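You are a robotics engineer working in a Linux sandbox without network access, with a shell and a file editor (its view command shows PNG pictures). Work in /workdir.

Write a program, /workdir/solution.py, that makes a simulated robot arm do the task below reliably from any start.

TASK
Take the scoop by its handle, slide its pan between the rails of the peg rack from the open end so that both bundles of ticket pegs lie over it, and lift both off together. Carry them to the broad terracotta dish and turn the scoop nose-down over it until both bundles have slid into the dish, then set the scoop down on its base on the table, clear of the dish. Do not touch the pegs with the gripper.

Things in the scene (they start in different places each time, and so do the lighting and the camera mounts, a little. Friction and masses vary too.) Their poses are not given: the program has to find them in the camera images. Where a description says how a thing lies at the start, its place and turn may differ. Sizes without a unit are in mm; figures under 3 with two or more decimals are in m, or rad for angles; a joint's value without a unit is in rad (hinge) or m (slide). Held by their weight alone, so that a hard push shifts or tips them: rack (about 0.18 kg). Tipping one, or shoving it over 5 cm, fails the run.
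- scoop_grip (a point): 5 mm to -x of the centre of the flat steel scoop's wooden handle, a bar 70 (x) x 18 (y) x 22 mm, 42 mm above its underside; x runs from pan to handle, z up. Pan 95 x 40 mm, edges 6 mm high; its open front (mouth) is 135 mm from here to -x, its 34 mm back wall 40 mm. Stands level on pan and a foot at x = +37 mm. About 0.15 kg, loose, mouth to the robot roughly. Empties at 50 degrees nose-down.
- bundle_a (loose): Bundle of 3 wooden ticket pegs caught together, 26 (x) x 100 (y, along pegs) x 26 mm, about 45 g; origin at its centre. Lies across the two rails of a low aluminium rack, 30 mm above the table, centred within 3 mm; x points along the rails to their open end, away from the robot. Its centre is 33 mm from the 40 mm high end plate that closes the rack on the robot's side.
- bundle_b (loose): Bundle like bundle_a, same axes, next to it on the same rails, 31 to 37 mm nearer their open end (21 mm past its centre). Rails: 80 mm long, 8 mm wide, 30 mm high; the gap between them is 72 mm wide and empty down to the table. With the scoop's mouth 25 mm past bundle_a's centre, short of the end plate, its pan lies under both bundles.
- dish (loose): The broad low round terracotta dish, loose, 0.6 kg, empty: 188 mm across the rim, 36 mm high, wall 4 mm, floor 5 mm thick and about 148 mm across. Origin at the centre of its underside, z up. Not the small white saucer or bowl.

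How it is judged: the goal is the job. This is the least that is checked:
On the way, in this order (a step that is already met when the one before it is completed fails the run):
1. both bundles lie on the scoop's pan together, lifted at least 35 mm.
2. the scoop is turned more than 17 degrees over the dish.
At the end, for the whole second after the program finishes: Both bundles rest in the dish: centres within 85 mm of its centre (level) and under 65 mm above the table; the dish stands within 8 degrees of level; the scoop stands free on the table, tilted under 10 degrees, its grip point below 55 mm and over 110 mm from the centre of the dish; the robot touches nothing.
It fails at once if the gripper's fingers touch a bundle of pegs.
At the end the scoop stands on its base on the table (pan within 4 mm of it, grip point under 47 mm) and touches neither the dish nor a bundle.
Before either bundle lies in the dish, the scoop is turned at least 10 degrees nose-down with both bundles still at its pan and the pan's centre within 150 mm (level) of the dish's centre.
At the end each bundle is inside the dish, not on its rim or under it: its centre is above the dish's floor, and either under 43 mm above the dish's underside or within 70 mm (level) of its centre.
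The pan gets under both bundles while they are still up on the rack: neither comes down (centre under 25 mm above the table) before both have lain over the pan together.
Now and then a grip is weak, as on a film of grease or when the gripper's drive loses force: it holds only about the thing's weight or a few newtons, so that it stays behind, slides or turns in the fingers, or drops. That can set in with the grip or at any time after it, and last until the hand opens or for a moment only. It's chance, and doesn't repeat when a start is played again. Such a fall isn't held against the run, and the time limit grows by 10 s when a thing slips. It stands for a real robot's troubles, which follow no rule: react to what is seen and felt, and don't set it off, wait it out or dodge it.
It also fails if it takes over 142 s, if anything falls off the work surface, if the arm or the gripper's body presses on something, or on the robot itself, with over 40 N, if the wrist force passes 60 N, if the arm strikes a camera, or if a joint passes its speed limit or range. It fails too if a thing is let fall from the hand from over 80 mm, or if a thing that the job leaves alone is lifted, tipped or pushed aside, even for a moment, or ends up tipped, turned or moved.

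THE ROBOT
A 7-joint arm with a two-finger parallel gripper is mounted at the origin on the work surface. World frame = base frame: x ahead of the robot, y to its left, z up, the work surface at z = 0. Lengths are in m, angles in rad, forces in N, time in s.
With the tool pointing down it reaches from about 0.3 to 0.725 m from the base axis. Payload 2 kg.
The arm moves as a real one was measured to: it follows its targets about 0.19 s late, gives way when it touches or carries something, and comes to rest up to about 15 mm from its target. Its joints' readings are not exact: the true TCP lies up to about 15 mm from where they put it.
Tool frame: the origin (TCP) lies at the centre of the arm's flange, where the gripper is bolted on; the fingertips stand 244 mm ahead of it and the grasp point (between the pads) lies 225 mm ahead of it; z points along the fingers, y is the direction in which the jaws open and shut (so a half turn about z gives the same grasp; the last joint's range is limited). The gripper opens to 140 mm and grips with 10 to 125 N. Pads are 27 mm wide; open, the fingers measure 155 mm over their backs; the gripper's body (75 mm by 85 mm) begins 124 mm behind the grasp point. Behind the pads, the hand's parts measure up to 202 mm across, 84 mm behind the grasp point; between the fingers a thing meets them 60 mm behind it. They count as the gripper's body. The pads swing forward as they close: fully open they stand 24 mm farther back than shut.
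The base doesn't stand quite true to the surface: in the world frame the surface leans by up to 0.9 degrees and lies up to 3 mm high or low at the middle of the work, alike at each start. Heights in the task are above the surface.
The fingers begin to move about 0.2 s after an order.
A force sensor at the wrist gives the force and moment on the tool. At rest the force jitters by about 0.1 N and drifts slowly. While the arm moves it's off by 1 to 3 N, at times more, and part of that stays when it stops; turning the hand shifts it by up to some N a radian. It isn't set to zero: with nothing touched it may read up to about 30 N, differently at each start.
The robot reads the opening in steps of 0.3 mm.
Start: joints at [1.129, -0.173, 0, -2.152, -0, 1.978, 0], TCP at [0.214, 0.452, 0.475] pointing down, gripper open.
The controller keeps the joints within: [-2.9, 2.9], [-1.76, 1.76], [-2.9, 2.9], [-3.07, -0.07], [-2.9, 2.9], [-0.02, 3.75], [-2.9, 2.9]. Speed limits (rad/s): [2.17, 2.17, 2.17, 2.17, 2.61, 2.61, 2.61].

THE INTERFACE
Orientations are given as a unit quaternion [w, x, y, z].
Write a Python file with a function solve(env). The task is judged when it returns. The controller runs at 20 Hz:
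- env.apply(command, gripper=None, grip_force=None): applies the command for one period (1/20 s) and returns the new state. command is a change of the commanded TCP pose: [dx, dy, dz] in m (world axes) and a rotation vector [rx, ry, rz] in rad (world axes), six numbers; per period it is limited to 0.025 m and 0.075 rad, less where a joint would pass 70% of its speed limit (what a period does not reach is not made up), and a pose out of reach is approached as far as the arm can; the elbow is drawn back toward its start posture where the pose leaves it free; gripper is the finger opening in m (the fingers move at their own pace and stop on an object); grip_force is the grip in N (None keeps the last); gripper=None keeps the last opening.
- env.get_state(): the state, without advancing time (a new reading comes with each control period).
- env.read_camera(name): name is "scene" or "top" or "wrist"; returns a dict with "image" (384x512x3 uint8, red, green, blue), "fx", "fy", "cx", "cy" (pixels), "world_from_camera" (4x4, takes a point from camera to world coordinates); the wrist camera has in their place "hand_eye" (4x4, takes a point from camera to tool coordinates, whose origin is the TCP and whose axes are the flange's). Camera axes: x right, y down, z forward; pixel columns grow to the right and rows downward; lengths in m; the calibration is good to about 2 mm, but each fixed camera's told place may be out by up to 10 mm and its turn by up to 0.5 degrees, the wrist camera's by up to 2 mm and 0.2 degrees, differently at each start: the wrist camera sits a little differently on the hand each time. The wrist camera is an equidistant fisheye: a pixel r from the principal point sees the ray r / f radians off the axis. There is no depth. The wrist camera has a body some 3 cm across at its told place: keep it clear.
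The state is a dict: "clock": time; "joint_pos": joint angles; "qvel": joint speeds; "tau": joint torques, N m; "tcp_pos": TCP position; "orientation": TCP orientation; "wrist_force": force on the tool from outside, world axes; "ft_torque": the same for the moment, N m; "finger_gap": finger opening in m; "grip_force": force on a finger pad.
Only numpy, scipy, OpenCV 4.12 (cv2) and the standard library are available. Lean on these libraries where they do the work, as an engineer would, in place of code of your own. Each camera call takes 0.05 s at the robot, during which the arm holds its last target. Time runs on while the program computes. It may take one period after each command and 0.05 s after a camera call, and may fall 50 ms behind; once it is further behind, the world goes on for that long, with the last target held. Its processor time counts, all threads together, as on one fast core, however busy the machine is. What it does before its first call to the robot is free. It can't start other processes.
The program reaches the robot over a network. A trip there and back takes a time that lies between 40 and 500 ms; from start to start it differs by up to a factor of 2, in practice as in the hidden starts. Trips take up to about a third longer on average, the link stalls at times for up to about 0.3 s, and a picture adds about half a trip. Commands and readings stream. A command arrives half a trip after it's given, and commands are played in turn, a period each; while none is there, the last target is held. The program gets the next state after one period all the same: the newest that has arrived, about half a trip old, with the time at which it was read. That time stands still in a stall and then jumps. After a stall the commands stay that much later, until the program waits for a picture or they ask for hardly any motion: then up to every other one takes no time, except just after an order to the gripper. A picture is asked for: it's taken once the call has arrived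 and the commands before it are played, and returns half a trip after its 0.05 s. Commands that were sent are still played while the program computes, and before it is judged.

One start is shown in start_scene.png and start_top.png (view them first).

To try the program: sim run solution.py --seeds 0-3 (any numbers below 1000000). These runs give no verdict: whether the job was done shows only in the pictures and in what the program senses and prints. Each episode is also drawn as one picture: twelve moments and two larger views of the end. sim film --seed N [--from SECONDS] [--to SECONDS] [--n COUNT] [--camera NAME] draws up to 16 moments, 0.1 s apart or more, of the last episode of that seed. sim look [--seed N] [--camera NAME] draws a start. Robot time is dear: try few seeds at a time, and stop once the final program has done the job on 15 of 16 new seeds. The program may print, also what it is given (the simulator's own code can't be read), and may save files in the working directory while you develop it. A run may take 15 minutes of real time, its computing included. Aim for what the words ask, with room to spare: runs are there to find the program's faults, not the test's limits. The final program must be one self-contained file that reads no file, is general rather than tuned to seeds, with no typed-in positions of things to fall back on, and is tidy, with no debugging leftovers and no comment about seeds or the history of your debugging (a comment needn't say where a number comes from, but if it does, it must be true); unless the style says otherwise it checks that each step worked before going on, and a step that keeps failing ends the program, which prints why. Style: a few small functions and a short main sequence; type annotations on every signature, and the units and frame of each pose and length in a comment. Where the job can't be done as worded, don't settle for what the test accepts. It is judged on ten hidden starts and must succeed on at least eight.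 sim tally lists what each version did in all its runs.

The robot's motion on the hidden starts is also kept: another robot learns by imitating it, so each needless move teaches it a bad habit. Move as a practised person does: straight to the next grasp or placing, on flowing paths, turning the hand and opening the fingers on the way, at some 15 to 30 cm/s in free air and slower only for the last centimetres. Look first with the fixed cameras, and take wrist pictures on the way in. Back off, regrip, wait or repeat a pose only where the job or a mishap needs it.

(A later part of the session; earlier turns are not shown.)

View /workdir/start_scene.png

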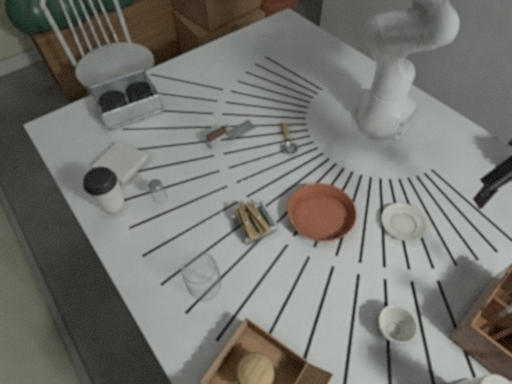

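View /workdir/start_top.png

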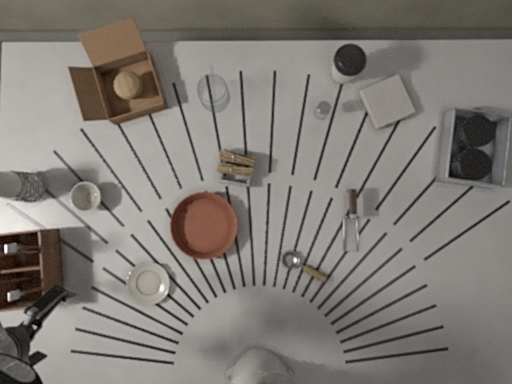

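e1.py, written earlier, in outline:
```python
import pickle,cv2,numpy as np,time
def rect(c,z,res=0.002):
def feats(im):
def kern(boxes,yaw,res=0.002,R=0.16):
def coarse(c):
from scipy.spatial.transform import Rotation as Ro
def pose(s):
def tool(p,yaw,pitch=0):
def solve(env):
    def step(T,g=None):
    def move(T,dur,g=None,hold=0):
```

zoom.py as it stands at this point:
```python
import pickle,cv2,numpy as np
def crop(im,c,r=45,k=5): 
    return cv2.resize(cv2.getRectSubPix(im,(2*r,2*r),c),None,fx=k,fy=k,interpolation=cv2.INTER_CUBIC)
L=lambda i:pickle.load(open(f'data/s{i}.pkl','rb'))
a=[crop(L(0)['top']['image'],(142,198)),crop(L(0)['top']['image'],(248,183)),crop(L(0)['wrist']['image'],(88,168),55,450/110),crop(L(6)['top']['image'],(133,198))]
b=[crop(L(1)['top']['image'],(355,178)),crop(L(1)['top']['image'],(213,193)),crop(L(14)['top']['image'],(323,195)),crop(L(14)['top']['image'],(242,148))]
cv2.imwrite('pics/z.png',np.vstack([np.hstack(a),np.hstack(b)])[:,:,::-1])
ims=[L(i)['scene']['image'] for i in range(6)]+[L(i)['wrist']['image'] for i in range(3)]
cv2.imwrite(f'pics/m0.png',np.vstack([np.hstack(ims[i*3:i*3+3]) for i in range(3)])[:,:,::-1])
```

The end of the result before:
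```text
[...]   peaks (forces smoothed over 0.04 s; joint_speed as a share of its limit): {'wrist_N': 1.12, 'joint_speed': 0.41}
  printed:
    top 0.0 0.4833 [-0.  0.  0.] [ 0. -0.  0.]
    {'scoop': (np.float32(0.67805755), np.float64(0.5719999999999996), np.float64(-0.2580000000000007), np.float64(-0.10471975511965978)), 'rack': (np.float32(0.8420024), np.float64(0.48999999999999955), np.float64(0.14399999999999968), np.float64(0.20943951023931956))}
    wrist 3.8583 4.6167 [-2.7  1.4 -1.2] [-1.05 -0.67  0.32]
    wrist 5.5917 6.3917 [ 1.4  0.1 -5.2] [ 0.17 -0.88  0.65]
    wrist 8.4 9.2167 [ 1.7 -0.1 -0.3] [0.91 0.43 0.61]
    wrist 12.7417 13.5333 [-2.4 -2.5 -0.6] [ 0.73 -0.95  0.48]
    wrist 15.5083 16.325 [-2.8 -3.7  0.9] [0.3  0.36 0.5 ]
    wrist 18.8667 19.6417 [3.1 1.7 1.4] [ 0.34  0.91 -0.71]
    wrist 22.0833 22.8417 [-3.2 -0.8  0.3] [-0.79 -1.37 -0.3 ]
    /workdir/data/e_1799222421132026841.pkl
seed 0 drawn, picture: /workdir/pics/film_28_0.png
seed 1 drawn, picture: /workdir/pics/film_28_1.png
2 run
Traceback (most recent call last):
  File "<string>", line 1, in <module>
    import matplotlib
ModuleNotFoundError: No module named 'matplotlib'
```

```bash
cd /workdir; cat > v1.py <<'E'
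import pickle,cv2,numpy as np
from e1 import *
np.set_printoptions(linewidth=200,suppress=True,precision=2)
ims=[]
for s in (0,1):
    log,pics,b=pickle.load(open(f'data/a{s}.pkl','rb'))
    ims+=[p[1]['image'] for p in pics[2:]]
cv2.imwrite(f'pics/m0.png',np.vstack([np.hstack(ims[i*4:i*4+4]) for i in range(3)])[:,:,::-1])
for k,(T,s) in enumerate(log):
    if k%3==0 and k<280:
        M=pose(s); g=lambda T:T[:3,3]+.225*T[:3,2]
        print(k,round(s['clock'],2),g(T)*1e3,(g(M)-g(T))*1e3,np.degrees(Ro.from_matrix(M[:3,:3]@T[:3,:3].T).as_rotvec()),s['wrist_force'],round(s['finger_gap'],4))
E
python3 v1.py
```

View /workdir/pics/m0.png

```text
0 0.93 [214.06 452.35 250.82] [-0.01  0.03  0.01] [ 0. -0.  0.] [  1.96 -13.18  -6.02] 0.14
3 1.11 [215.   450.48 250.53] [-0.96  1.9   0.3 ] [ 0.   -0.    0.19] [  1.86 -13.13  -6.  ] 0.14
6 1.19 [218.78 442.98 249.36] [-4.74  9.4   1.47] [ 0.   -0.    0.93] [  1.89 -13.38  -6.21] 0.14
9 1.32 [226.75 427.16 246.89] [-12.71  25.21   3.93] [ 0.   -0.    2.51] [  2.03 -13.38  -6.06] 0.14
12 1.51 [239.66 401.57 242.9 ] [-25.62  50.81   7.93] [ 0.   -0.01  5.06] [  2.03 -13.25  -5.84] 0.14
15 1.64 [257.69 365.8  237.32] [-43.44  86.48  13.5 ] [ 0.01 -0.01  8.59] [  1.83 -12.74  -6.61] 0.1239
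18 1.86 [280.59 320.37 230.23] [-62.06 128.89  19.68] [-0.05  0.1  12.5 ] [  1.4  -12.05  -4.37] 0.0698
21 1.88 [307.73 266.53 221.84] [-88.2  181.62  27.62] [-0.08  0.14 17.7 ] [  1.18 -11.76  -4.94] 0.0635
24 2.02 [338.17 206.13 212.41] [-110.87  230.32   33.39] [-0.35  0.55 22.27] [  1.4  -12.26  -6.61] 0.06
27 2.28 [370.77 141.43 202.32] [-118.33  248.1    36.31] [-0.8   1.4  23.64] [  3.7  -12.54  -4.64] 0.06
30 2.46 [404.26  74.98 191.95] [-128.43  270.48   41.27] [-0.87  1.52 25.65] [  1.21 -12.52  -6.03] 0.06
33 2.57 [437.29   9.41 181.72] [-142.73  300.79   46.47] [-0.87  1.57 28.65] [  1.62 -11.64  -7.65] 0.06
36 2.67 [468.57 -52.68 172.04] [-154.39  325.07   50.65] [-0.77  1.61 31.18] [  1.61 -12.16  -3.1 ] 0.06
39 2.91 [ 496.91 -108.93  163.26] [-133.02  277.98   44.5 ] [-0.24  1.34 26.9 ] [  0.83 -14.22  -6.52] 0.06
42 3.06 [ 521.29 -157.33  155.71] [-128.13  260.28   43.4 ] [ 0.38  0.76 25.27] [  0.63 -15.36  -7.12] 0.06
45 3.17 [ 540.97 -196.4   149.61] [-128.89  253.32   42.74] [ 1.02  0.06 24.5 ] [  0.56 -13.54  -5.66] 0.06
48 3.36 [ 555.57 -225.39  145.09] [-110.17  200.66   36.25] [ 0.9  -0.76 19.64] [ -2.5  -14.45  -6.84] 0.06
51 3.49 [ 565.13 -244.35  142.13] [-96.62 168.55  33.16] [ 0.88 -0.93 16.37] [ -0.07 -15.12  -8.05] 0.06
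54 3.66 [ 570.18 -254.39  140.56] [-74.04 122.58  27.66] [ 0.83 -0.84 11.57] [ -0.21 -14.02  -7.92] 0.06
57 3.77 [ 571.87 -257.75  140.04] [-58.16  93.89  23.37] [ 0.53 -0.87  8.7 ] [  0.91 -12.84  -6.76] 0.06
60 4.63 [ 572. -258.  140.] [ 0.02 -2.69 -1.14] [-1.04 -0.68  0.32] [  0.18 -13.22  -6.21] 0.06
63 4.78 [ 572. -258.  140.] [ 0.5  -2.44 -0.8 ] [-0.99 -0.71  0.34] [ -0.32 -13.17  -6.27] 0.06
66 4.93 [ 572. -258.  140.] [ 0.68 -2.11 -0.79] [-0.98 -0.71  0.38] [ -0.46 -13.21  -5.96] 0.06
69 5.12 [ 572. -258.  140.] [ 0.7  -2.03 -0.8 ] [-0.98 -0.71  0.38] [ -0.31 -13.33  -5.82] 0.06
72 5.28 [ 572. -258.  140.] [ 0.87 -1.78 -0.92] [-0.94 -0.72  0.4 ] [ -0.61 -13.36  -6.19] 0.06
75 5.43 [ 572. -258.  140.] [ 1.83 -0.39 -1.65] [-0.65 -0.81  0.46] [ -0.14 -13.47  -6.27] 0.06
78 5.49 [ 572. -258.  140.] [ 2.22  0.11 -2.  ] [-0.51 -0.85  0.47] [ -0.13 -13.31  -6.08] 0.06
81 6.44 [ 572.   -258.    139.94] [ 4.85  0.72 -5.15] [ 0.18 -0.88  0.65] [ -0.68 -13.05  -6.16] 0.06
84 6.62 [ 572.  -258.   137.1] [ 4.96  0.64 -2.25] [ 0.18 -0.89  0.65] [ -0.49 -12.88  -6.  ] 0.06
87 6.78 [ 572.   -258.    128.24] [5.05 0.77 6.64] [ 0.17 -0.9   0.66] [ -0.57 -13.1   -5.99] 0.06
90 6.92 [ 572. -258.  115.] [ 5.07  0.82 19.88] [ 0.17 -0.9   0.66] [ -0.57 -13.02  -6.01] 0.06
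93 7.08 [ 572.   -258.    101.76] [ 5.06  1.   32.82] [ 0.17 -0.86  0.67] [ -0.47 -13.1   -5.67] 0.06
96 7.21 [ 572.  -258.    92.9] [ 4.92  1.35 41.03] [ 0.23 -0.8   0.68] [ -0.7  -13.43  -6.22] 0.06
99 7.37 [ 572.   -258.     90.06] [ 4.24  2.23 41.76] [ 0.44 -0.66  0.67] [ -0.96 -13.58  -5.08] 0.06
102 7.52 [ 572. -258.   90.] [ 1.38  3.66 34.4 ] [ 0.79 -0.14  0.64] [ -0.81 -13.25  -5.09] 0.06
105 7.62 [ 572. -258.   90.] [ 0.61  3.92 26.21] [0.86 0.01 0.63] [ -0.94 -13.42  -6.71] 0.06
108 7.82 [ 572. -258.   90.] [-0.35  3.96  9.13] [0.89 0.29 0.62] [ -1.13 -13.04  -5.26] 0.06
111 7.97 [ 572. -258.   90.] [-0.23  3.86  3.22] [0.89 0.38 0.63] [  0.46 -13.35  -6.18] 0.06
114 8.12 [ 572. -258.   90.] [0.02 3.86 1.79] [0.89 0.38 0.63] [  0.35 -13.37  -5.68] 0.06
117 8.28 [ 572. -258.   90.] [0.1  3.68 1.4 ] [0.89 0.38 0.62] [ -0.4  -13.21  -5.81] 0.06
120 8.4 [ 572. -258.   90.] [0.08 3.58 1.09] [0.89 0.38 0.62] [  0.09 -13.33  -5.68] 0.06
123 9.39 [ 571.99 -257.18   90.08] [ 0.07  2.62 -0.36] [0.91 0.42 0.57] [ -0.41 -13.2   -5.85] 0.06
126 9.55 [ 571.95 -252.01   90.57] [ 0.16 -2.47 -0.86] [0.91 0.43 0.36] [ -0.21 -13.15  -5.8 ] 0.06
129 9.68 [ 571.84 -239.7    91.75] [  0.27 -14.76  -2.04] [ 0.9   0.43 -0.17] [ -0.18 -13.08  -5.78] 0.06
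132 9.83 [ 571.65 -218.96   93.73] [  0.47 -35.47  -4.04] [ 0.89  0.44 -1.06] [ -0.2  -13.32  -5.74] 0.06
135 9.99 [ 571.39 -189.73   96.52] [  0.91 -64.25  -6.97] [ 0.89  0.46 -2.29] [ -0.63 -13.41  -6.16] 0.06
138 10.11 [ 571.06 -152.97  100.04] [   1.58 -100.11  -10.6 ] [ 0.88  0.49 -3.82] [ -0.47 -13.62  -5.43] 0.06
141 10.26 [ 570.68 -110.42  104.1 ] [   3.74 -137.89  -14.99] [ 0.87  0.55 -5.4 ] [  0.42 -14.21  -5.25] 0.06
144 10.42 [570.27 -64.37 108.5 ] [   6.47 -170.86  -19.85] [ 0.99  0.6  -6.8 ] [ -0.45 -14.06  -6.67] 0.06
147 10.58 [569.85 -17.42 112.99] [   8.31 -193.17  -22.93] [ 1.11  0.68 -7.78] [  0.37 -13.33  -6.71] 0.06
150 10.72 [569.44  27.74 117.3 ] [   9.75 -209.42  -24.49] [ 1.16  0.76 -8.51] [ -0.81 -14.81  -5.43] 0.06
153 10.89 [569.08  68.6  121.21] [  10.63 -202.39  -23.48] [ 1.19  0.86 -8.28] [ -0.32 -13.26  -6.7 ] 0.06
156 11.03 [568.77 103.01 124.49] [  10.23 -195.72  -22.5 ] [ 1.19  0.95 -8.05] [ -2.06 -14.65  -5.47] 0.06
159 11.2 [568.53 129.47 127.02] [   9.   -166.08  -19.15] [ 1.16  0.9  -6.82] [ -0.59 -12.81  -4.95] 0.06
162 11.34 [568.37 147.34 128.73] [   8.17 -139.24  -16.27] [ 1.13  0.68 -5.68] [ -0.1  -10.73  -5.61] 0.06
165 11.47 [568.28 157.05 129.66] [   7.43 -111.85  -13.68] [ 1.12  0.41 -4.52] [  1.74 -13.52  -7.34] 0.06
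168 11.61 [568.25 160.38 129.98] [  4.25 -77.99 -11.65] [ 1.11  0.23 -3.05] [ -1.31 -13.06  -6.56] 0.06
171 11.79 [568.25 160.63 130.  ] [  1.02 -40.12  -8.34] [ 1.11 -0.14 -1.38] [  0.98 -12.25  -6.14] 0.06
174 11.88 [568.25 160.63 130.  ] [  0.71 -26.88  -6.03] [ 1.14 -0.42 -0.79] [ -0.85 -12.7   -5.07] 0.06
177 12.07 [568.25 160.63 130.  ] [ 0.1  -6.14 -1.22] [ 1.17 -0.83  0.14] [  1.08 -12.59  -6.98] 0.06
180 12.22 [568.25 160.63 130.  ] [-0.18  0.99  0.36] [ 1.2  -0.88  0.47] [  0.09 -12.67  -5.21] 0.06
183 12.37 [568.25 160.63 130.  ] [0.02 3.06 0.32] [ 1.21 -0.87  0.59] [  0.15 -13.47  -6.03] 0.06
186 12.51 [568.25 160.63 130.  ] [ 0.41  2.39 -0.18] [ 1.15 -0.85  0.53] [  0.03 -13.39  -5.16] 0.06
189 12.66 [568.25 160.63 130.  ] [ 0.74  1.49 -0.44] [ 1.08 -0.85  0.47] [  0.03 -13.41  -5.49] 0.06
192 13.63 [568.11 161.3  129.83] [ 1.44 -0.26 -0.39] [ 0.72 -0.95  0.48] [  0.16 -13.56  -5.76] 0.06
195 13.76 [566.53 168.73 127.93] [ 3.02 -7.71  1.51] [ 0.72 -0.95  0.48] [  0.19 -13.32  -5.53] 0.06
198 13.9 [562.97 185.47 123.65] [  6.6  -24.5    5.79] [ 0.72 -0.95  0.48] [  0.34 -13.18  -5.73] 0.06
201 14.03 [558.39 207.05 118.14] [ 11.19 -46.07  11.31] [ 0.72 -0.95  0.48] [  0.41 -13.07  -5.89] 0.06
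204 14.18 [554.33 226.12 113.26] [ 15.24 -65.16  16.18] [ 0.71 -0.96  0.48] [  0.4  -13.35  -5.61] 0.06
207 14.4 [552.06 236.8  110.53] [ 15.8  -70.92  17.94] [ 0.68 -0.87  0.64] [  0.36 -14.05  -5.31] 0.06
210 14.55 [551.62 238.88 110.  ] [ 11.7  -59.62  15.51] [ 0.65 -0.59  0.64] [  0.06 -13.46  -6.2 ] 0.06
213 14.69 [551.62 238.88 110.  ] [  5.31 -40.25  11.08] [ 0.63 -0.2   0.65] [  0.81 -14.01  -6.14] 0.06
216 14.72 [551.62 238.88 110.  ] [  3.69 -35.27   9.93] [ 0.63 -0.1   0.66] [ -0.01 -13.58  -5.91] 0.06
219 14.87 [551.62 238.88 110.  ] [ -2.56 -15.75   5.3 ] [0.63 0.27 0.7 ] [ -0.14 -13.46  -5.3 ] 0.06
222 15.11 [551.62 238.88 110.  ] [-6.66 -0.17  0.91] [0.62 0.56 0.71] [  0.14 -13.8   -6.12] 0.06
225 15.29 [551.62 238.88 110.  ] [-5.6  -0.38  0.77] [0.62 0.53 0.6 ] [  0.14 -13.52  -6.36] 0.06
228 15.41 [551.62 238.88 110.  ] [-4.92 -1.25  0.99] [0.61 0.49 0.51] [  0.66 -13.79  -6.  ] 0.06
231 16.38 [551.66 238.86 110.  ] [-4.29 -2.47  0.87] [0.3  0.37 0.5 ] [  0.05 -13.75  -5.77] 0.06
234 16.52 [553.66 237.75 109.94] [-6.28 -1.36  0.94] [0.21 0.74 0.5 ] [  0.04 -13.68  -6.34] 0.06
237 16.69 [560.83 233.75 109.79] [-13.43   2.59   1.09] [-0.07  2.06  0.5 ] [  0.07 -13.79  -5.87] 0.06
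240 16.85 [573.9  226.46 109.84] [-26.49   9.88   1.03] [-0.6   4.47  0.51] [ -0.14 -13.66  -6.  ] 0.06
243 17.02 [591.53 216.58 110.58] [-44.05  19.59   0.29] [-1.33  7.73  0.51] [  0.   -13.62  -6.07] 0.06
246 17.15 [611.07 205.53 112.3 ] [-62.99  29.78  -1.41] [-2.14 11.32  0.44] [  0.4  -12.93  -6.23] 0.06
249 17.29 [629.43 195.03 114.78] [-76.29  39.07  -2.98] [-2.64 14.09  0.18] [  0.28 -13.89  -6.34] 0.06
252 17.44 [643.84 186.67 117.35] [-77.36  44.91  -3.96] [-2.51 14.9  -0.38] [ -0.06 -13.26  -5.65] 0.06
255 17.6 [652.67 181.48 119.19] [-70.94  43.16  -6.24] [-2.28 14.12 -0.72] [ -0.31 -13.59  -5.96] 0.06
258 17.77 [656.01 179.51 119.94] [-57.37  38.3   -7.18] [-1.76 11.73 -0.75] [ -1.1  -12.99  -5.98] 0.06
261 17.86 [656.29 179.34 120.  ] [-45.78  32.77  -6.72] [-1.3   9.64 -0.75] [  2.18 -12.9   -5.1 ] 0.06
264 18.02 [656.29 179.34 120.  ] [-25.26  19.56  -4.81] [-0.54  5.91 -0.82] [  0.45 -13.18  -6.8 ] 0.06
267 18.22 [656.29 179.34 120.  ] [-8.6   7.28 -1.91] [ 0.05  2.72 -0.85] [  0.47 -14.23  -5.57] 0.06
270 18.36 [656.29 179.34 120.  ] [-2.42  2.86 -0.45] [ 0.25  1.45 -0.82] [ -0.09 -13.93  -6.23] 0.06
273 18.52 [656.29 179.34 120.  ] [-0.38  1.94  0.14] [ 0.33  0.99 -0.75] [ -0.47 -13.48  -6.26] 0.06
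276 18.67 [656.29 179.34 120.  ] [-0.09  2.03  0.33] [ 0.35  0.92 -0.73] [ -0.25 -13.86  -6.62] 0.06
279 18.82 [656.29 179.34 120.  ] [-0.05  2.04  0.35] [ 0.35  0.91 -0.72] [ -0.36 -13.67  -6.59] 0.06
```

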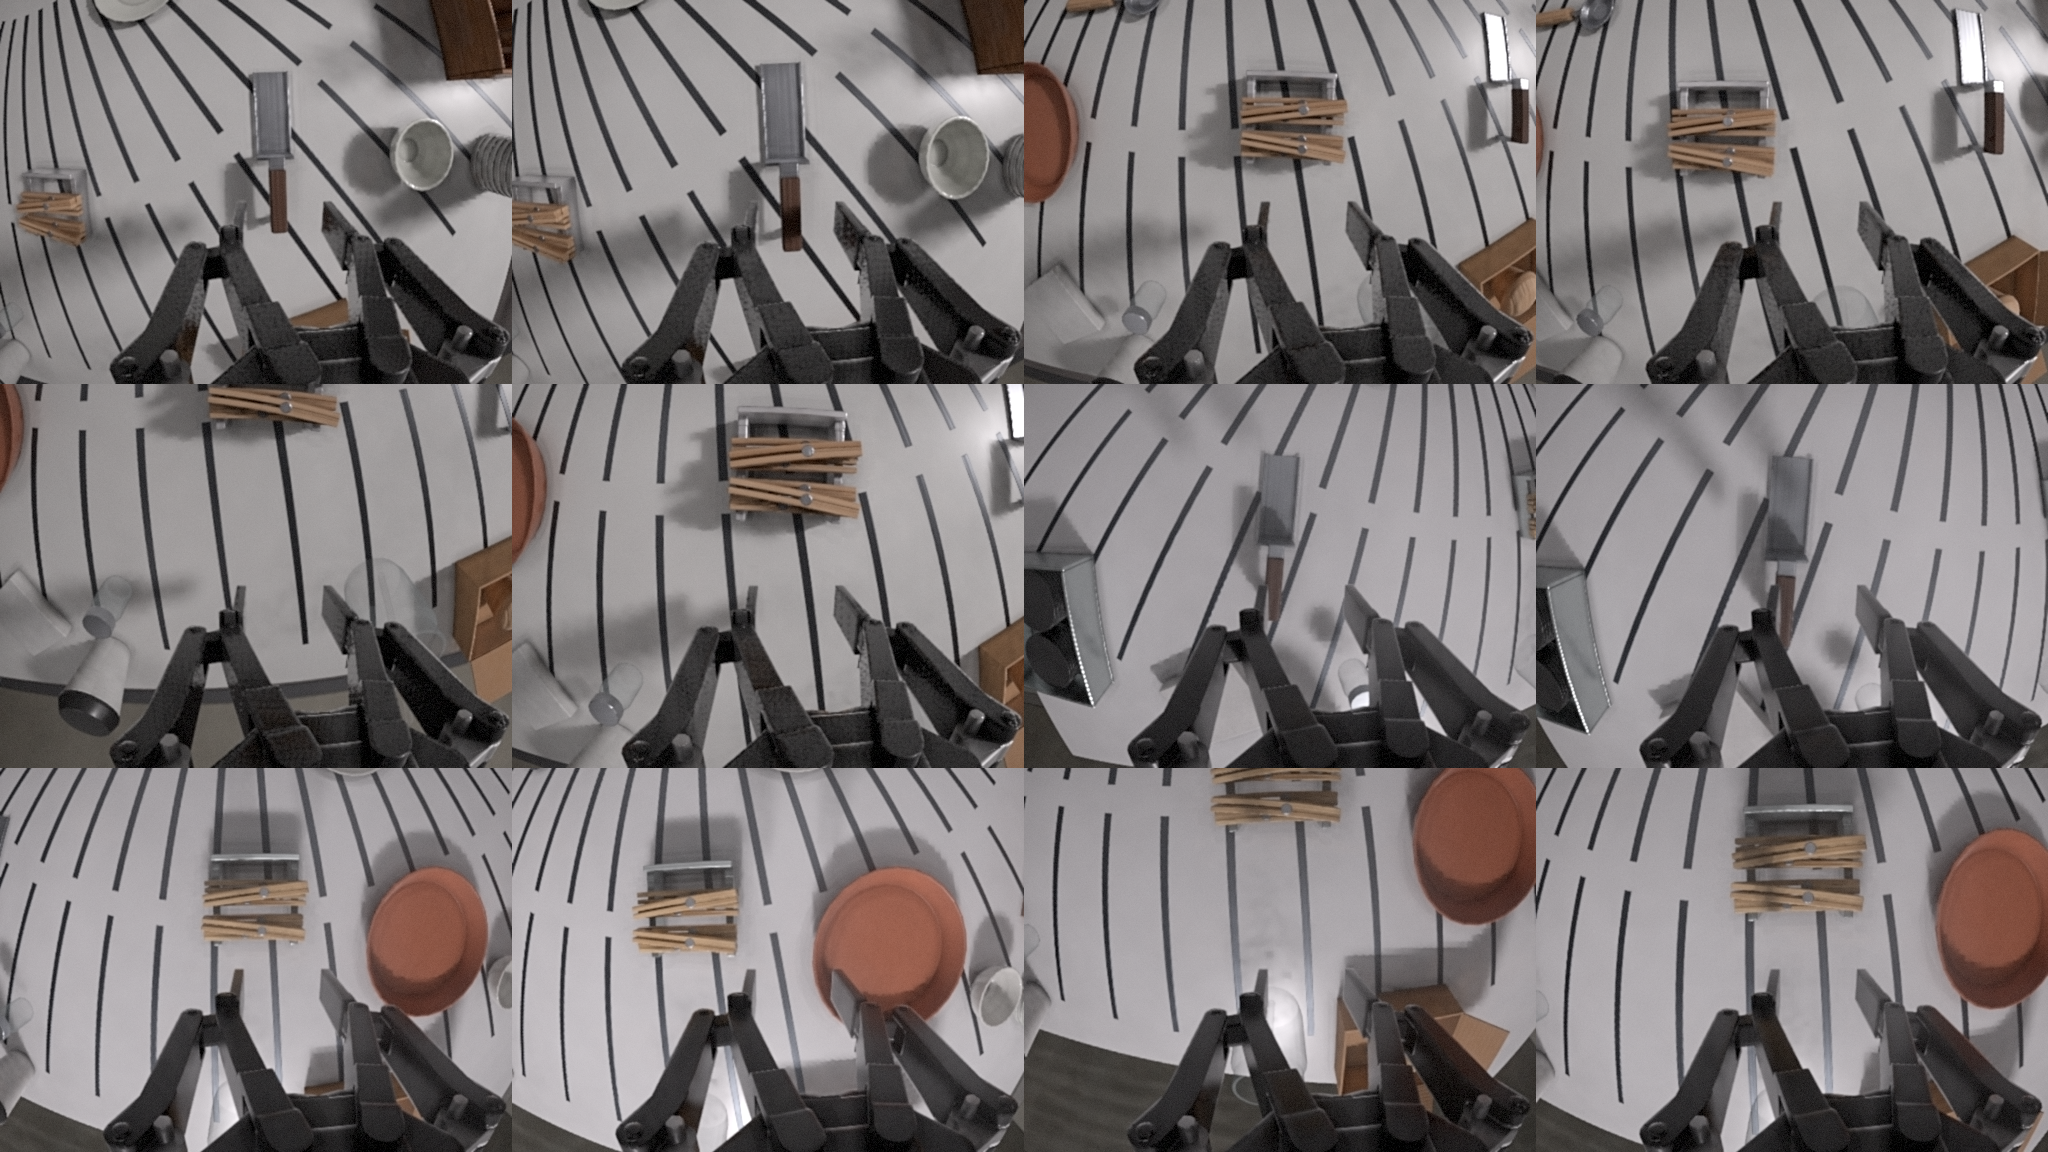

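```bash
cd /workdir; cat > v2.py <<'E'
import pickle,cv2,numpy as np
from zoom import crop
P=[pickle.load(open(f'data/a{s}.pkl','rb'))[1] for s in (0,1)]
a=[crop(P[0][3][1]['image'],(275,158),105,4),crop(P[0][7][1]['image'],(283,80),84,5)]
b=[crop(P[1][3][1]['image'],(252,160),105,4),crop(P[1][7][1]['image'],(262,90),84,5)]
cv2.imwrite('pics/z.png',np.vstack([np.hstack(a),np.hstack(b)])[:,:,::-1])
E
python3 v2.py
```

View /workdir/pics/z.png

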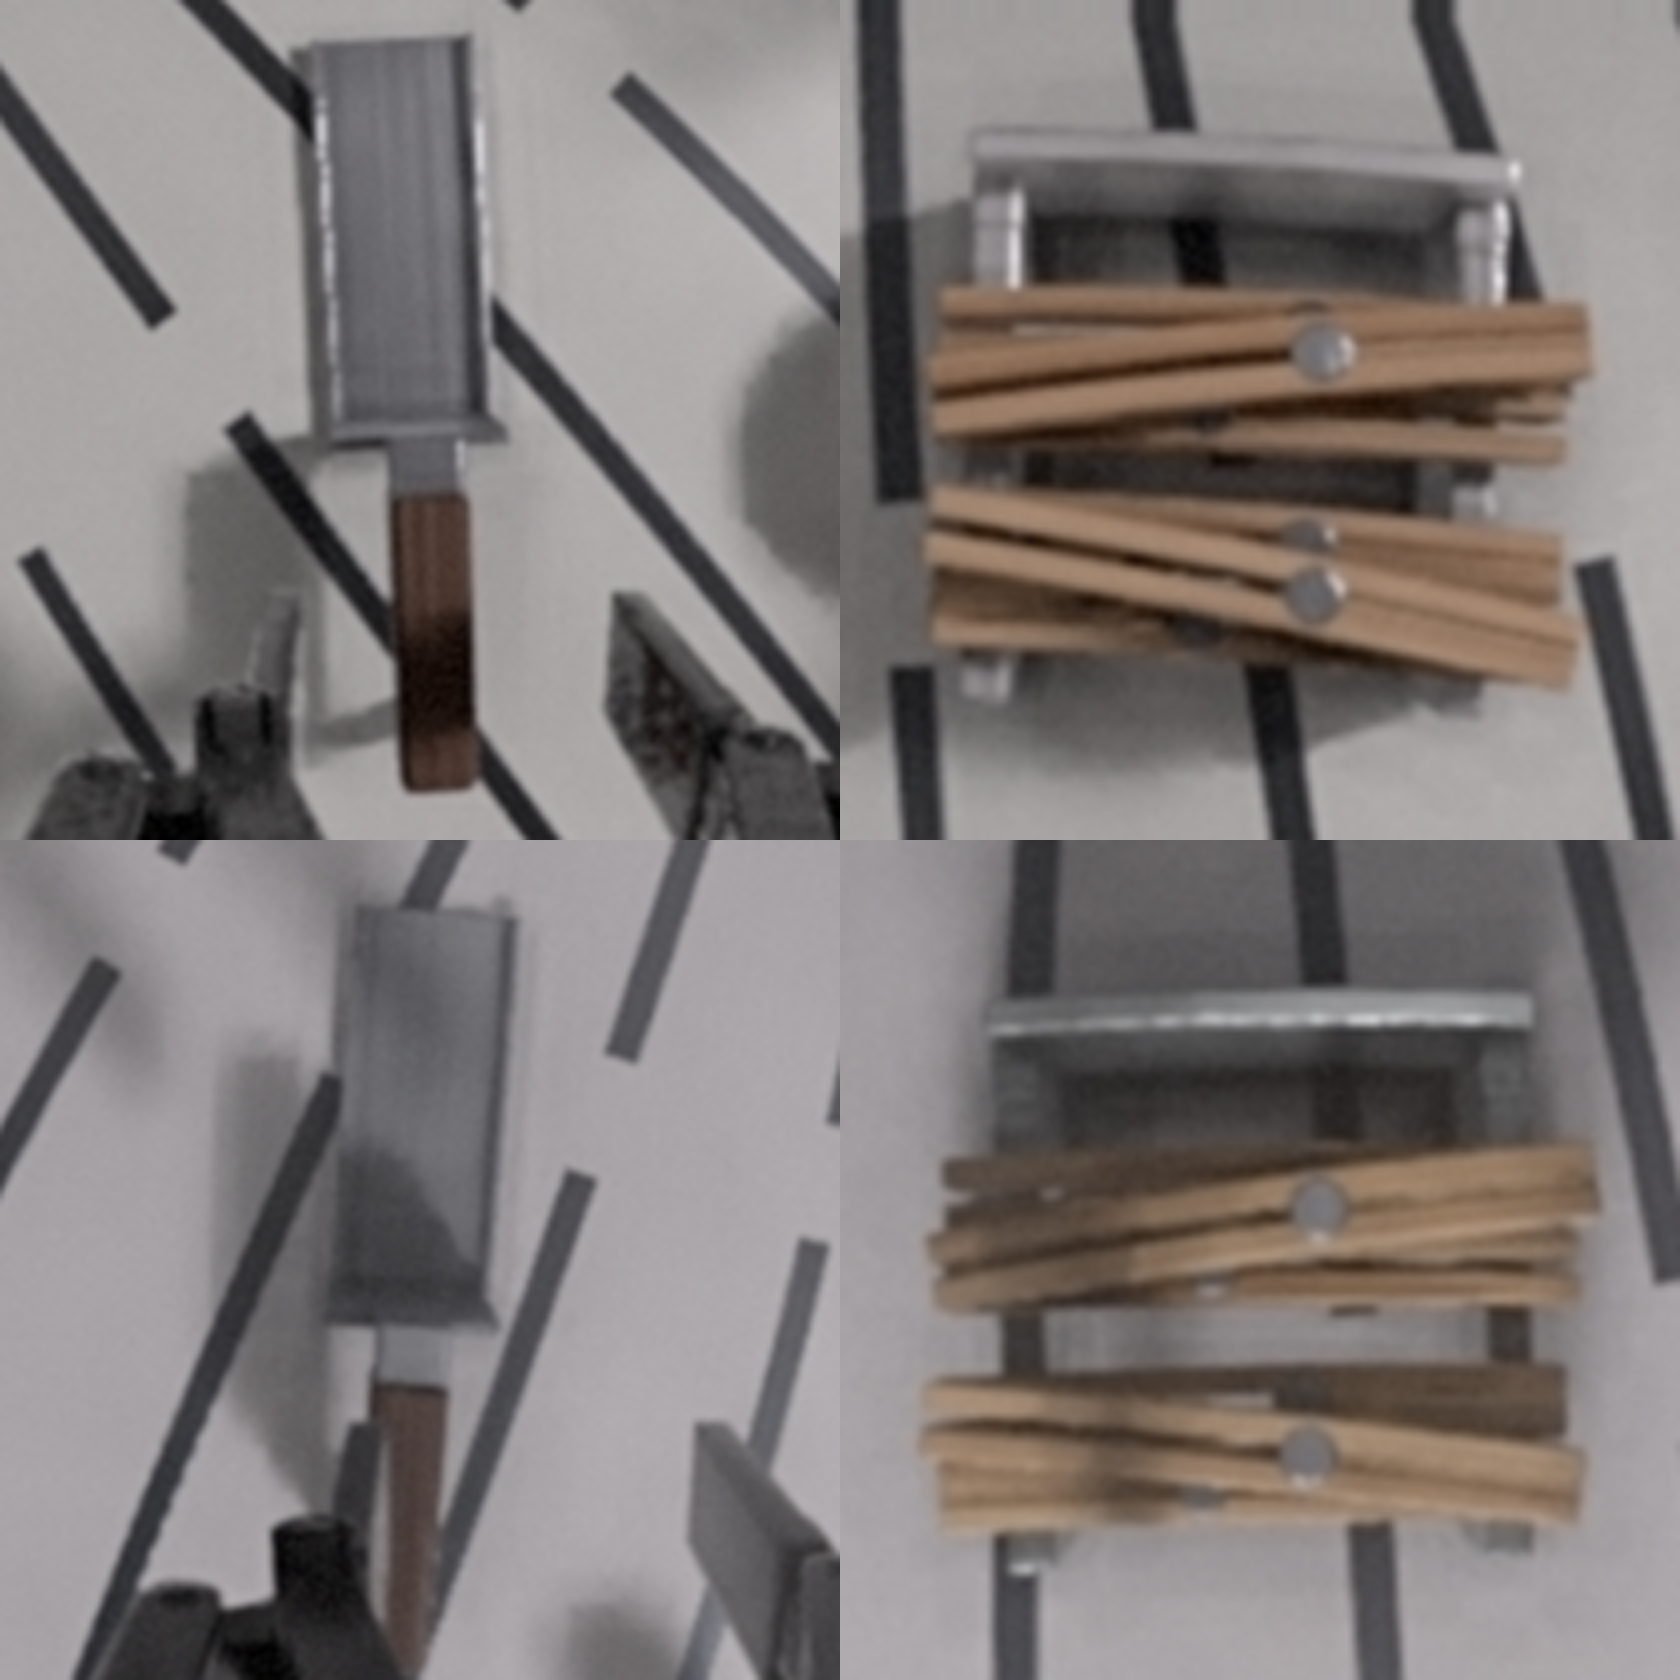

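```bash
cd /workdir; cat > vis.py <<'E'
from __future__ import annotations
from typing import Any, NamedTuple
import cv2
import numpy as np
from scipy.optimize import differential_evolution
from scipy.spatial.transform import Rotation
Array = np.ndarray

def pose(xyz, yaw=0.0, dip=0.0):
    out = np.eye(4)
    out[:3, :3] = Rotation.from_euler("ZY", [yaw, -dip]).as_matrix()
    out[:3, 3] = xyz
    return out
def apply(T, p): return p @ T[:3, :3].T + T[:3, 3]
def heading(T): return float(np.arctan2(-T[0, 1], T[1, 1]))
inv = np.linalg.inv
class Box(NamedTuple):
    low: tuple
    high: tuple
    wood: bool = False
SCOOP = [Box((-.030,-.009,-.011),(.040,.009,.011),True), Box((-.135,-.0215,-.042),(-.040,.0215,-.037)), Box((-.040,-.0215,-.042),(-.038,.0215,-.008)), Box((-.040,-.009,-.011),(-.030,.009,.008))]
RACK = [Box((-.013,-.05,.030),(.013,.05,.047),True),Box((.021,-.05,.030),(.047,.05,.047),True),Box((-.038,-.044,.039),(-.033,.044,.040))]

class Shot:
    def __init__(self, cam, tool):
        self.cam=cam; self.tool=tool
        self.fisheye = "hand_eye" in cam
        self.eye = tool @ cam["hand_eye"] if self.fisheye else cam["world_from_camera"]
        rgb = cv2.GaussianBlur(cam["image"].astype(np.float32), (0, 0), 0.7)
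        log = np.log(rgb + 12)
        red = log[..., 0] - log[..., 2]
        self.warm = np.clip((red - np.median(red[::4, ::4])) / 0.25, 0, 1)
        self.light = log[..., 1]
    def project(self, pts):
        x,y,z = np.moveaxis(apply(inv(self.eye), pts),-1,0)
        r = np.hypot(x,y)+1e-9
        s = np.arctan2(r,z)/r if self.fisheye else 1/z
        c=self.cam
        return np.stack([c["fx"]*x*s+c["cx"], c["fy"]*y*s+c["cy"]],-1).astype(np.float32)
def sample(img,px): return cv2.remap(img, px, None, cv2.INTER_LINEAR)

def hidden(pts, eye, boxes):
    out=np.zeros(len(pts),bool)
    for b in boxes:
        t=(np.array([b.low,b.high])[:,None]-eye)/(pts-eye+1e-12)
        enter,leave=t.min(0).max(1),t.max(0).min(1)
        out|=(enter<leave-1e-4)&(enter<0.999)
    return out
def outline(boxes, eye):
    rows=[]
    for b in boxes:
        lim=np.array([b.low,b.high]); facing=np.array([eye<lim[0],eye>lim[1]])
        for a,c in ((0,1),(1,0)):
            for side in (0,1):
                along=np.arange(lim[0,a]+.002,lim[1,a]-.001,.003 if a==0 else .002)
                p=np.zeros((len(along),3)); p[:,a]=along; p[:,c]=lim[side,c]; p[:,2]=lim[0 if facing[side,c] else 1,2]
                n=np.zeros_like(p); n[:,c]=2*side-1
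                rows.append(np.c_[p,n,np.full(len(p),b.wood)])
    rows=np.vstack(rows)
    return rows[~hidden(rows[:,:3]+rows[:,3:6]*.0005,eye,boxes)]
def nudge(d):
    return Rotation.from_euler("ZY", d[3:].T*[1,-1]).as_matrix(), d[:3].T
def fit(shot, boxes, guess, reach, keep=None, it=40):
    eye=apply(inv(guess),shot.eye[:3,3]); rows=outline(boxes,eye)
    if keep is not None: rows=rows[keep(apply(guess,rows[:,:3]))]
    p,out,wood=rows[:,:3],rows[:,3:6],rows[:,6]>0
    px=shot.project(apply(guess,p)); t=shot.project(apply(guess,p+np.cross(out,[0,0,1])*.001))-px
    n=t[:,::-1]*np.float32([-1,1]); n*=1.0/np.linalg.norm(n,axis=1,keepdims=True); n*=np.sign(np.sum(n*(shot.project(apply(guess,p+out*.001))-px),1,keepdims=True))
    reach=np.array(reach)
    def support(u):
        R,d=nudge(u*reach[:,None])
        px=shot.project(apply(guess,p@R.transpose(0,2,1)+d[:,None]))
        w=sample(shot.warm,px-n*1.2)-sample(shot.warm,px+n*1.2)
        l=np.abs(sample(shot.light,px-n)-sample(shot.light,px+n))
        return np.where(wood,w*1.3,l/(l+.1)).mean(1)
    r=differential_evolution(lambda u:0.02*(u*u).sum(0)-support(u),[(-1,1)]*5,vectorized=True,updating="deferred",maxiter=it,popsize=12,tol=0,polish=False,rng=0,x0=np.zeros(5))
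    d=r.x*reach
    return guess@pose(d[:3],*d[3:]), float(support(r.x[:,None])[0])

RES=.002
def patch(rects,yaw):
    a=np.arange(-40,41)*RES; X,Y=np.meshgrid(a,a,indexing='ij')
    x=X*np.cos(yaw)+Y*np.sin(yaw); y=Y*np.cos(yaw)-X*np.sin(yaw)
    x0,x1,h=rects
    gap=np.maximum(np.maximum(x0-x,x-x1),abs(y)-h)
    a,b=gap<0,(gap>.005)&(gap<.022)
    return (a/a.sum()).astype('f4'),(b/b.sum()).astype('f4')
def search(shot,rect,centre,span,yaws,dark=False):
    a=np.arange(-span-.08,span+.08,RES); X,Y=np.meshgrid(a+centre[0],a+centre[1],indexing='ij')
    px=shot.project(np.dstack([X,Y,np.full_like(X,centre[2])]))
    warm,light=sample(shot.warm,px),sample(shot.light,px)
    best=(-9,)
    for yaw in yaws:
        i,o=patch(rect,yaw)
        s=cv2.matchTemplate(warm,i-(3 if dark else 1)*o,cv2.TM_CCORR)
        if dark: s+=np.clip(cv2.matchTemplate(light,o-i,cv2.TM_CCORR),0,.6)
        _,v,_,(c,r)=cv2.minMaxLoc(s)
        if v>best[0]: best=(v,pose([X[r+40,0],Y[0,c+40],centre[2]],yaw))
    return best
def draw(shot,boxes,T,k=4,r=110,im=None):
    rows=outline(boxes,apply(inv(T),shot.eye[:3,3])); px=shot.project(apply(T,rows[:,:3]))
    im=cv2.resize(shot.cam['image'],None,fx=k,fy=k,interpolation=cv2.INTER_CUBIC)
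    for u,v in (px+.5)*k-.5: cv2.circle(im,(int(round(u)),int(round(v))),1,(0,255,0),-1)
    c=(px.min(0)+px.max(0))/2*k
    return cv2.getRectSubPix(im,(2*r*k,2*r*k),(float(int(c[0]))+.5,float(int(c[1]))+.5))
E
cat > v3.py <<'E'
import pickle,time
from vis import *
from e1 import pose as sp
np.set_printoptions(linewidth=200,suppress=True,precision=1)
ims=[]
for s in (0,1):
    log,pics,b=pickle.load(open(f'data/a{s}.pkl','rb'))
    for k in (1,2,3,4,5,7):
        t=time.time()
        sh=Shot(pics[k][1],sp(pics[k][3]))
        if k<4:
            _,x,y,a=b['scoop']; v,T=search(sh,(-.03,.04,.009),[x,y,.05],.04,a+np.radians(np.arange(-12,13,3)),True); T[2,3]=.042; M=SCOOP
        else:
            _,x,y,a=b['rack']; v,T=search(sh,(-.013,.047,.05),[x,y,.045],.04,a+np.radians(np.arange(-12,13,3))); T[2,3]=0; M=RACK
        t1=time.time()
        F,q=fit(sh,M,T,[.008,.008,.02,.1,.001]); F,q=fit(sh,M,F,[.002,.002,.005,.02,.001],it=20)
        print(s,k,T[:3,3]*1e3,round(np.degrees(heading(T)),1),round(v,2),F[:3,3]*1e3,round(np.degrees(heading(F)),1),round(q,2),round(t1-t,3),round(time.time()-t1,3))
        ims.append(draw(sh,M,F,3,105 if k<4 else 105))
cv2.imwrite(f'pics/m0.png',np.vstack([np.hstack([ims[j] for j in r]) for r in ((0,2,8),(3,4,5),(9,10,11))])[:,:,::-1])
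E
python3 v3.py
```

View /workdir/pics/m0.png

```text
0 1 [542. 320.  42.] -0.0 1.51 [543.  320.   35.3] -0.7 0.7 0.02 0.068
0 2 [540. 318.  42.] -0.0 1.5 [541.7 318.5  35.5] -0.6 0.7 0.017 0.069
0 3 [540. 318.  42.] -0.0 1.5 [540.7 318.6  36.1] -0.4 0.7 0.014 0.067
0 4 [524.  26.   0.] -9.0 0.86 [524.6  26.1   1.8] -8.7 0.54 0.008 0.095
0 5 [526.  26.   0.] -9.0 0.88 [525.9  26.   -1.3] -8.4 0.59 0.009 0.095
0 7 [524.  26.   0.] -9.0 0.87 [524.2  26.9   0.6] -8.6 0.5 0.008 0.097
1 1 [ 586. -286.   42.] -6.0 0.83 [ 586.4 -286.4   36.7] -8.2 0.52 0.015 0.067
1 2 [ 584. -284.   42.] -0.0 0.69 [ 584.4 -283.5   37. ] -5.8 0.42 0.014 0.066
1 3 [ 588. -288.   42.] -12.0 0.65 [ 583.8 -287.    45.4] -8.9 0.44 0.014 0.067
1 4 [508. 124.   0.] 12.0 0.8 [509.3 123.9  -0.9] 12.4 0.57 0.008 0.093
1 5 [510. 124.   0.] 12.0 0.82 [509.4 124.4  -0.7] 12.5 0.6 0.008 0.094
1 7 [508. 126.   0.] 12.0 0.79 [508.3 125.   -0.9] 12.9 0.57 0.008 0.095
```

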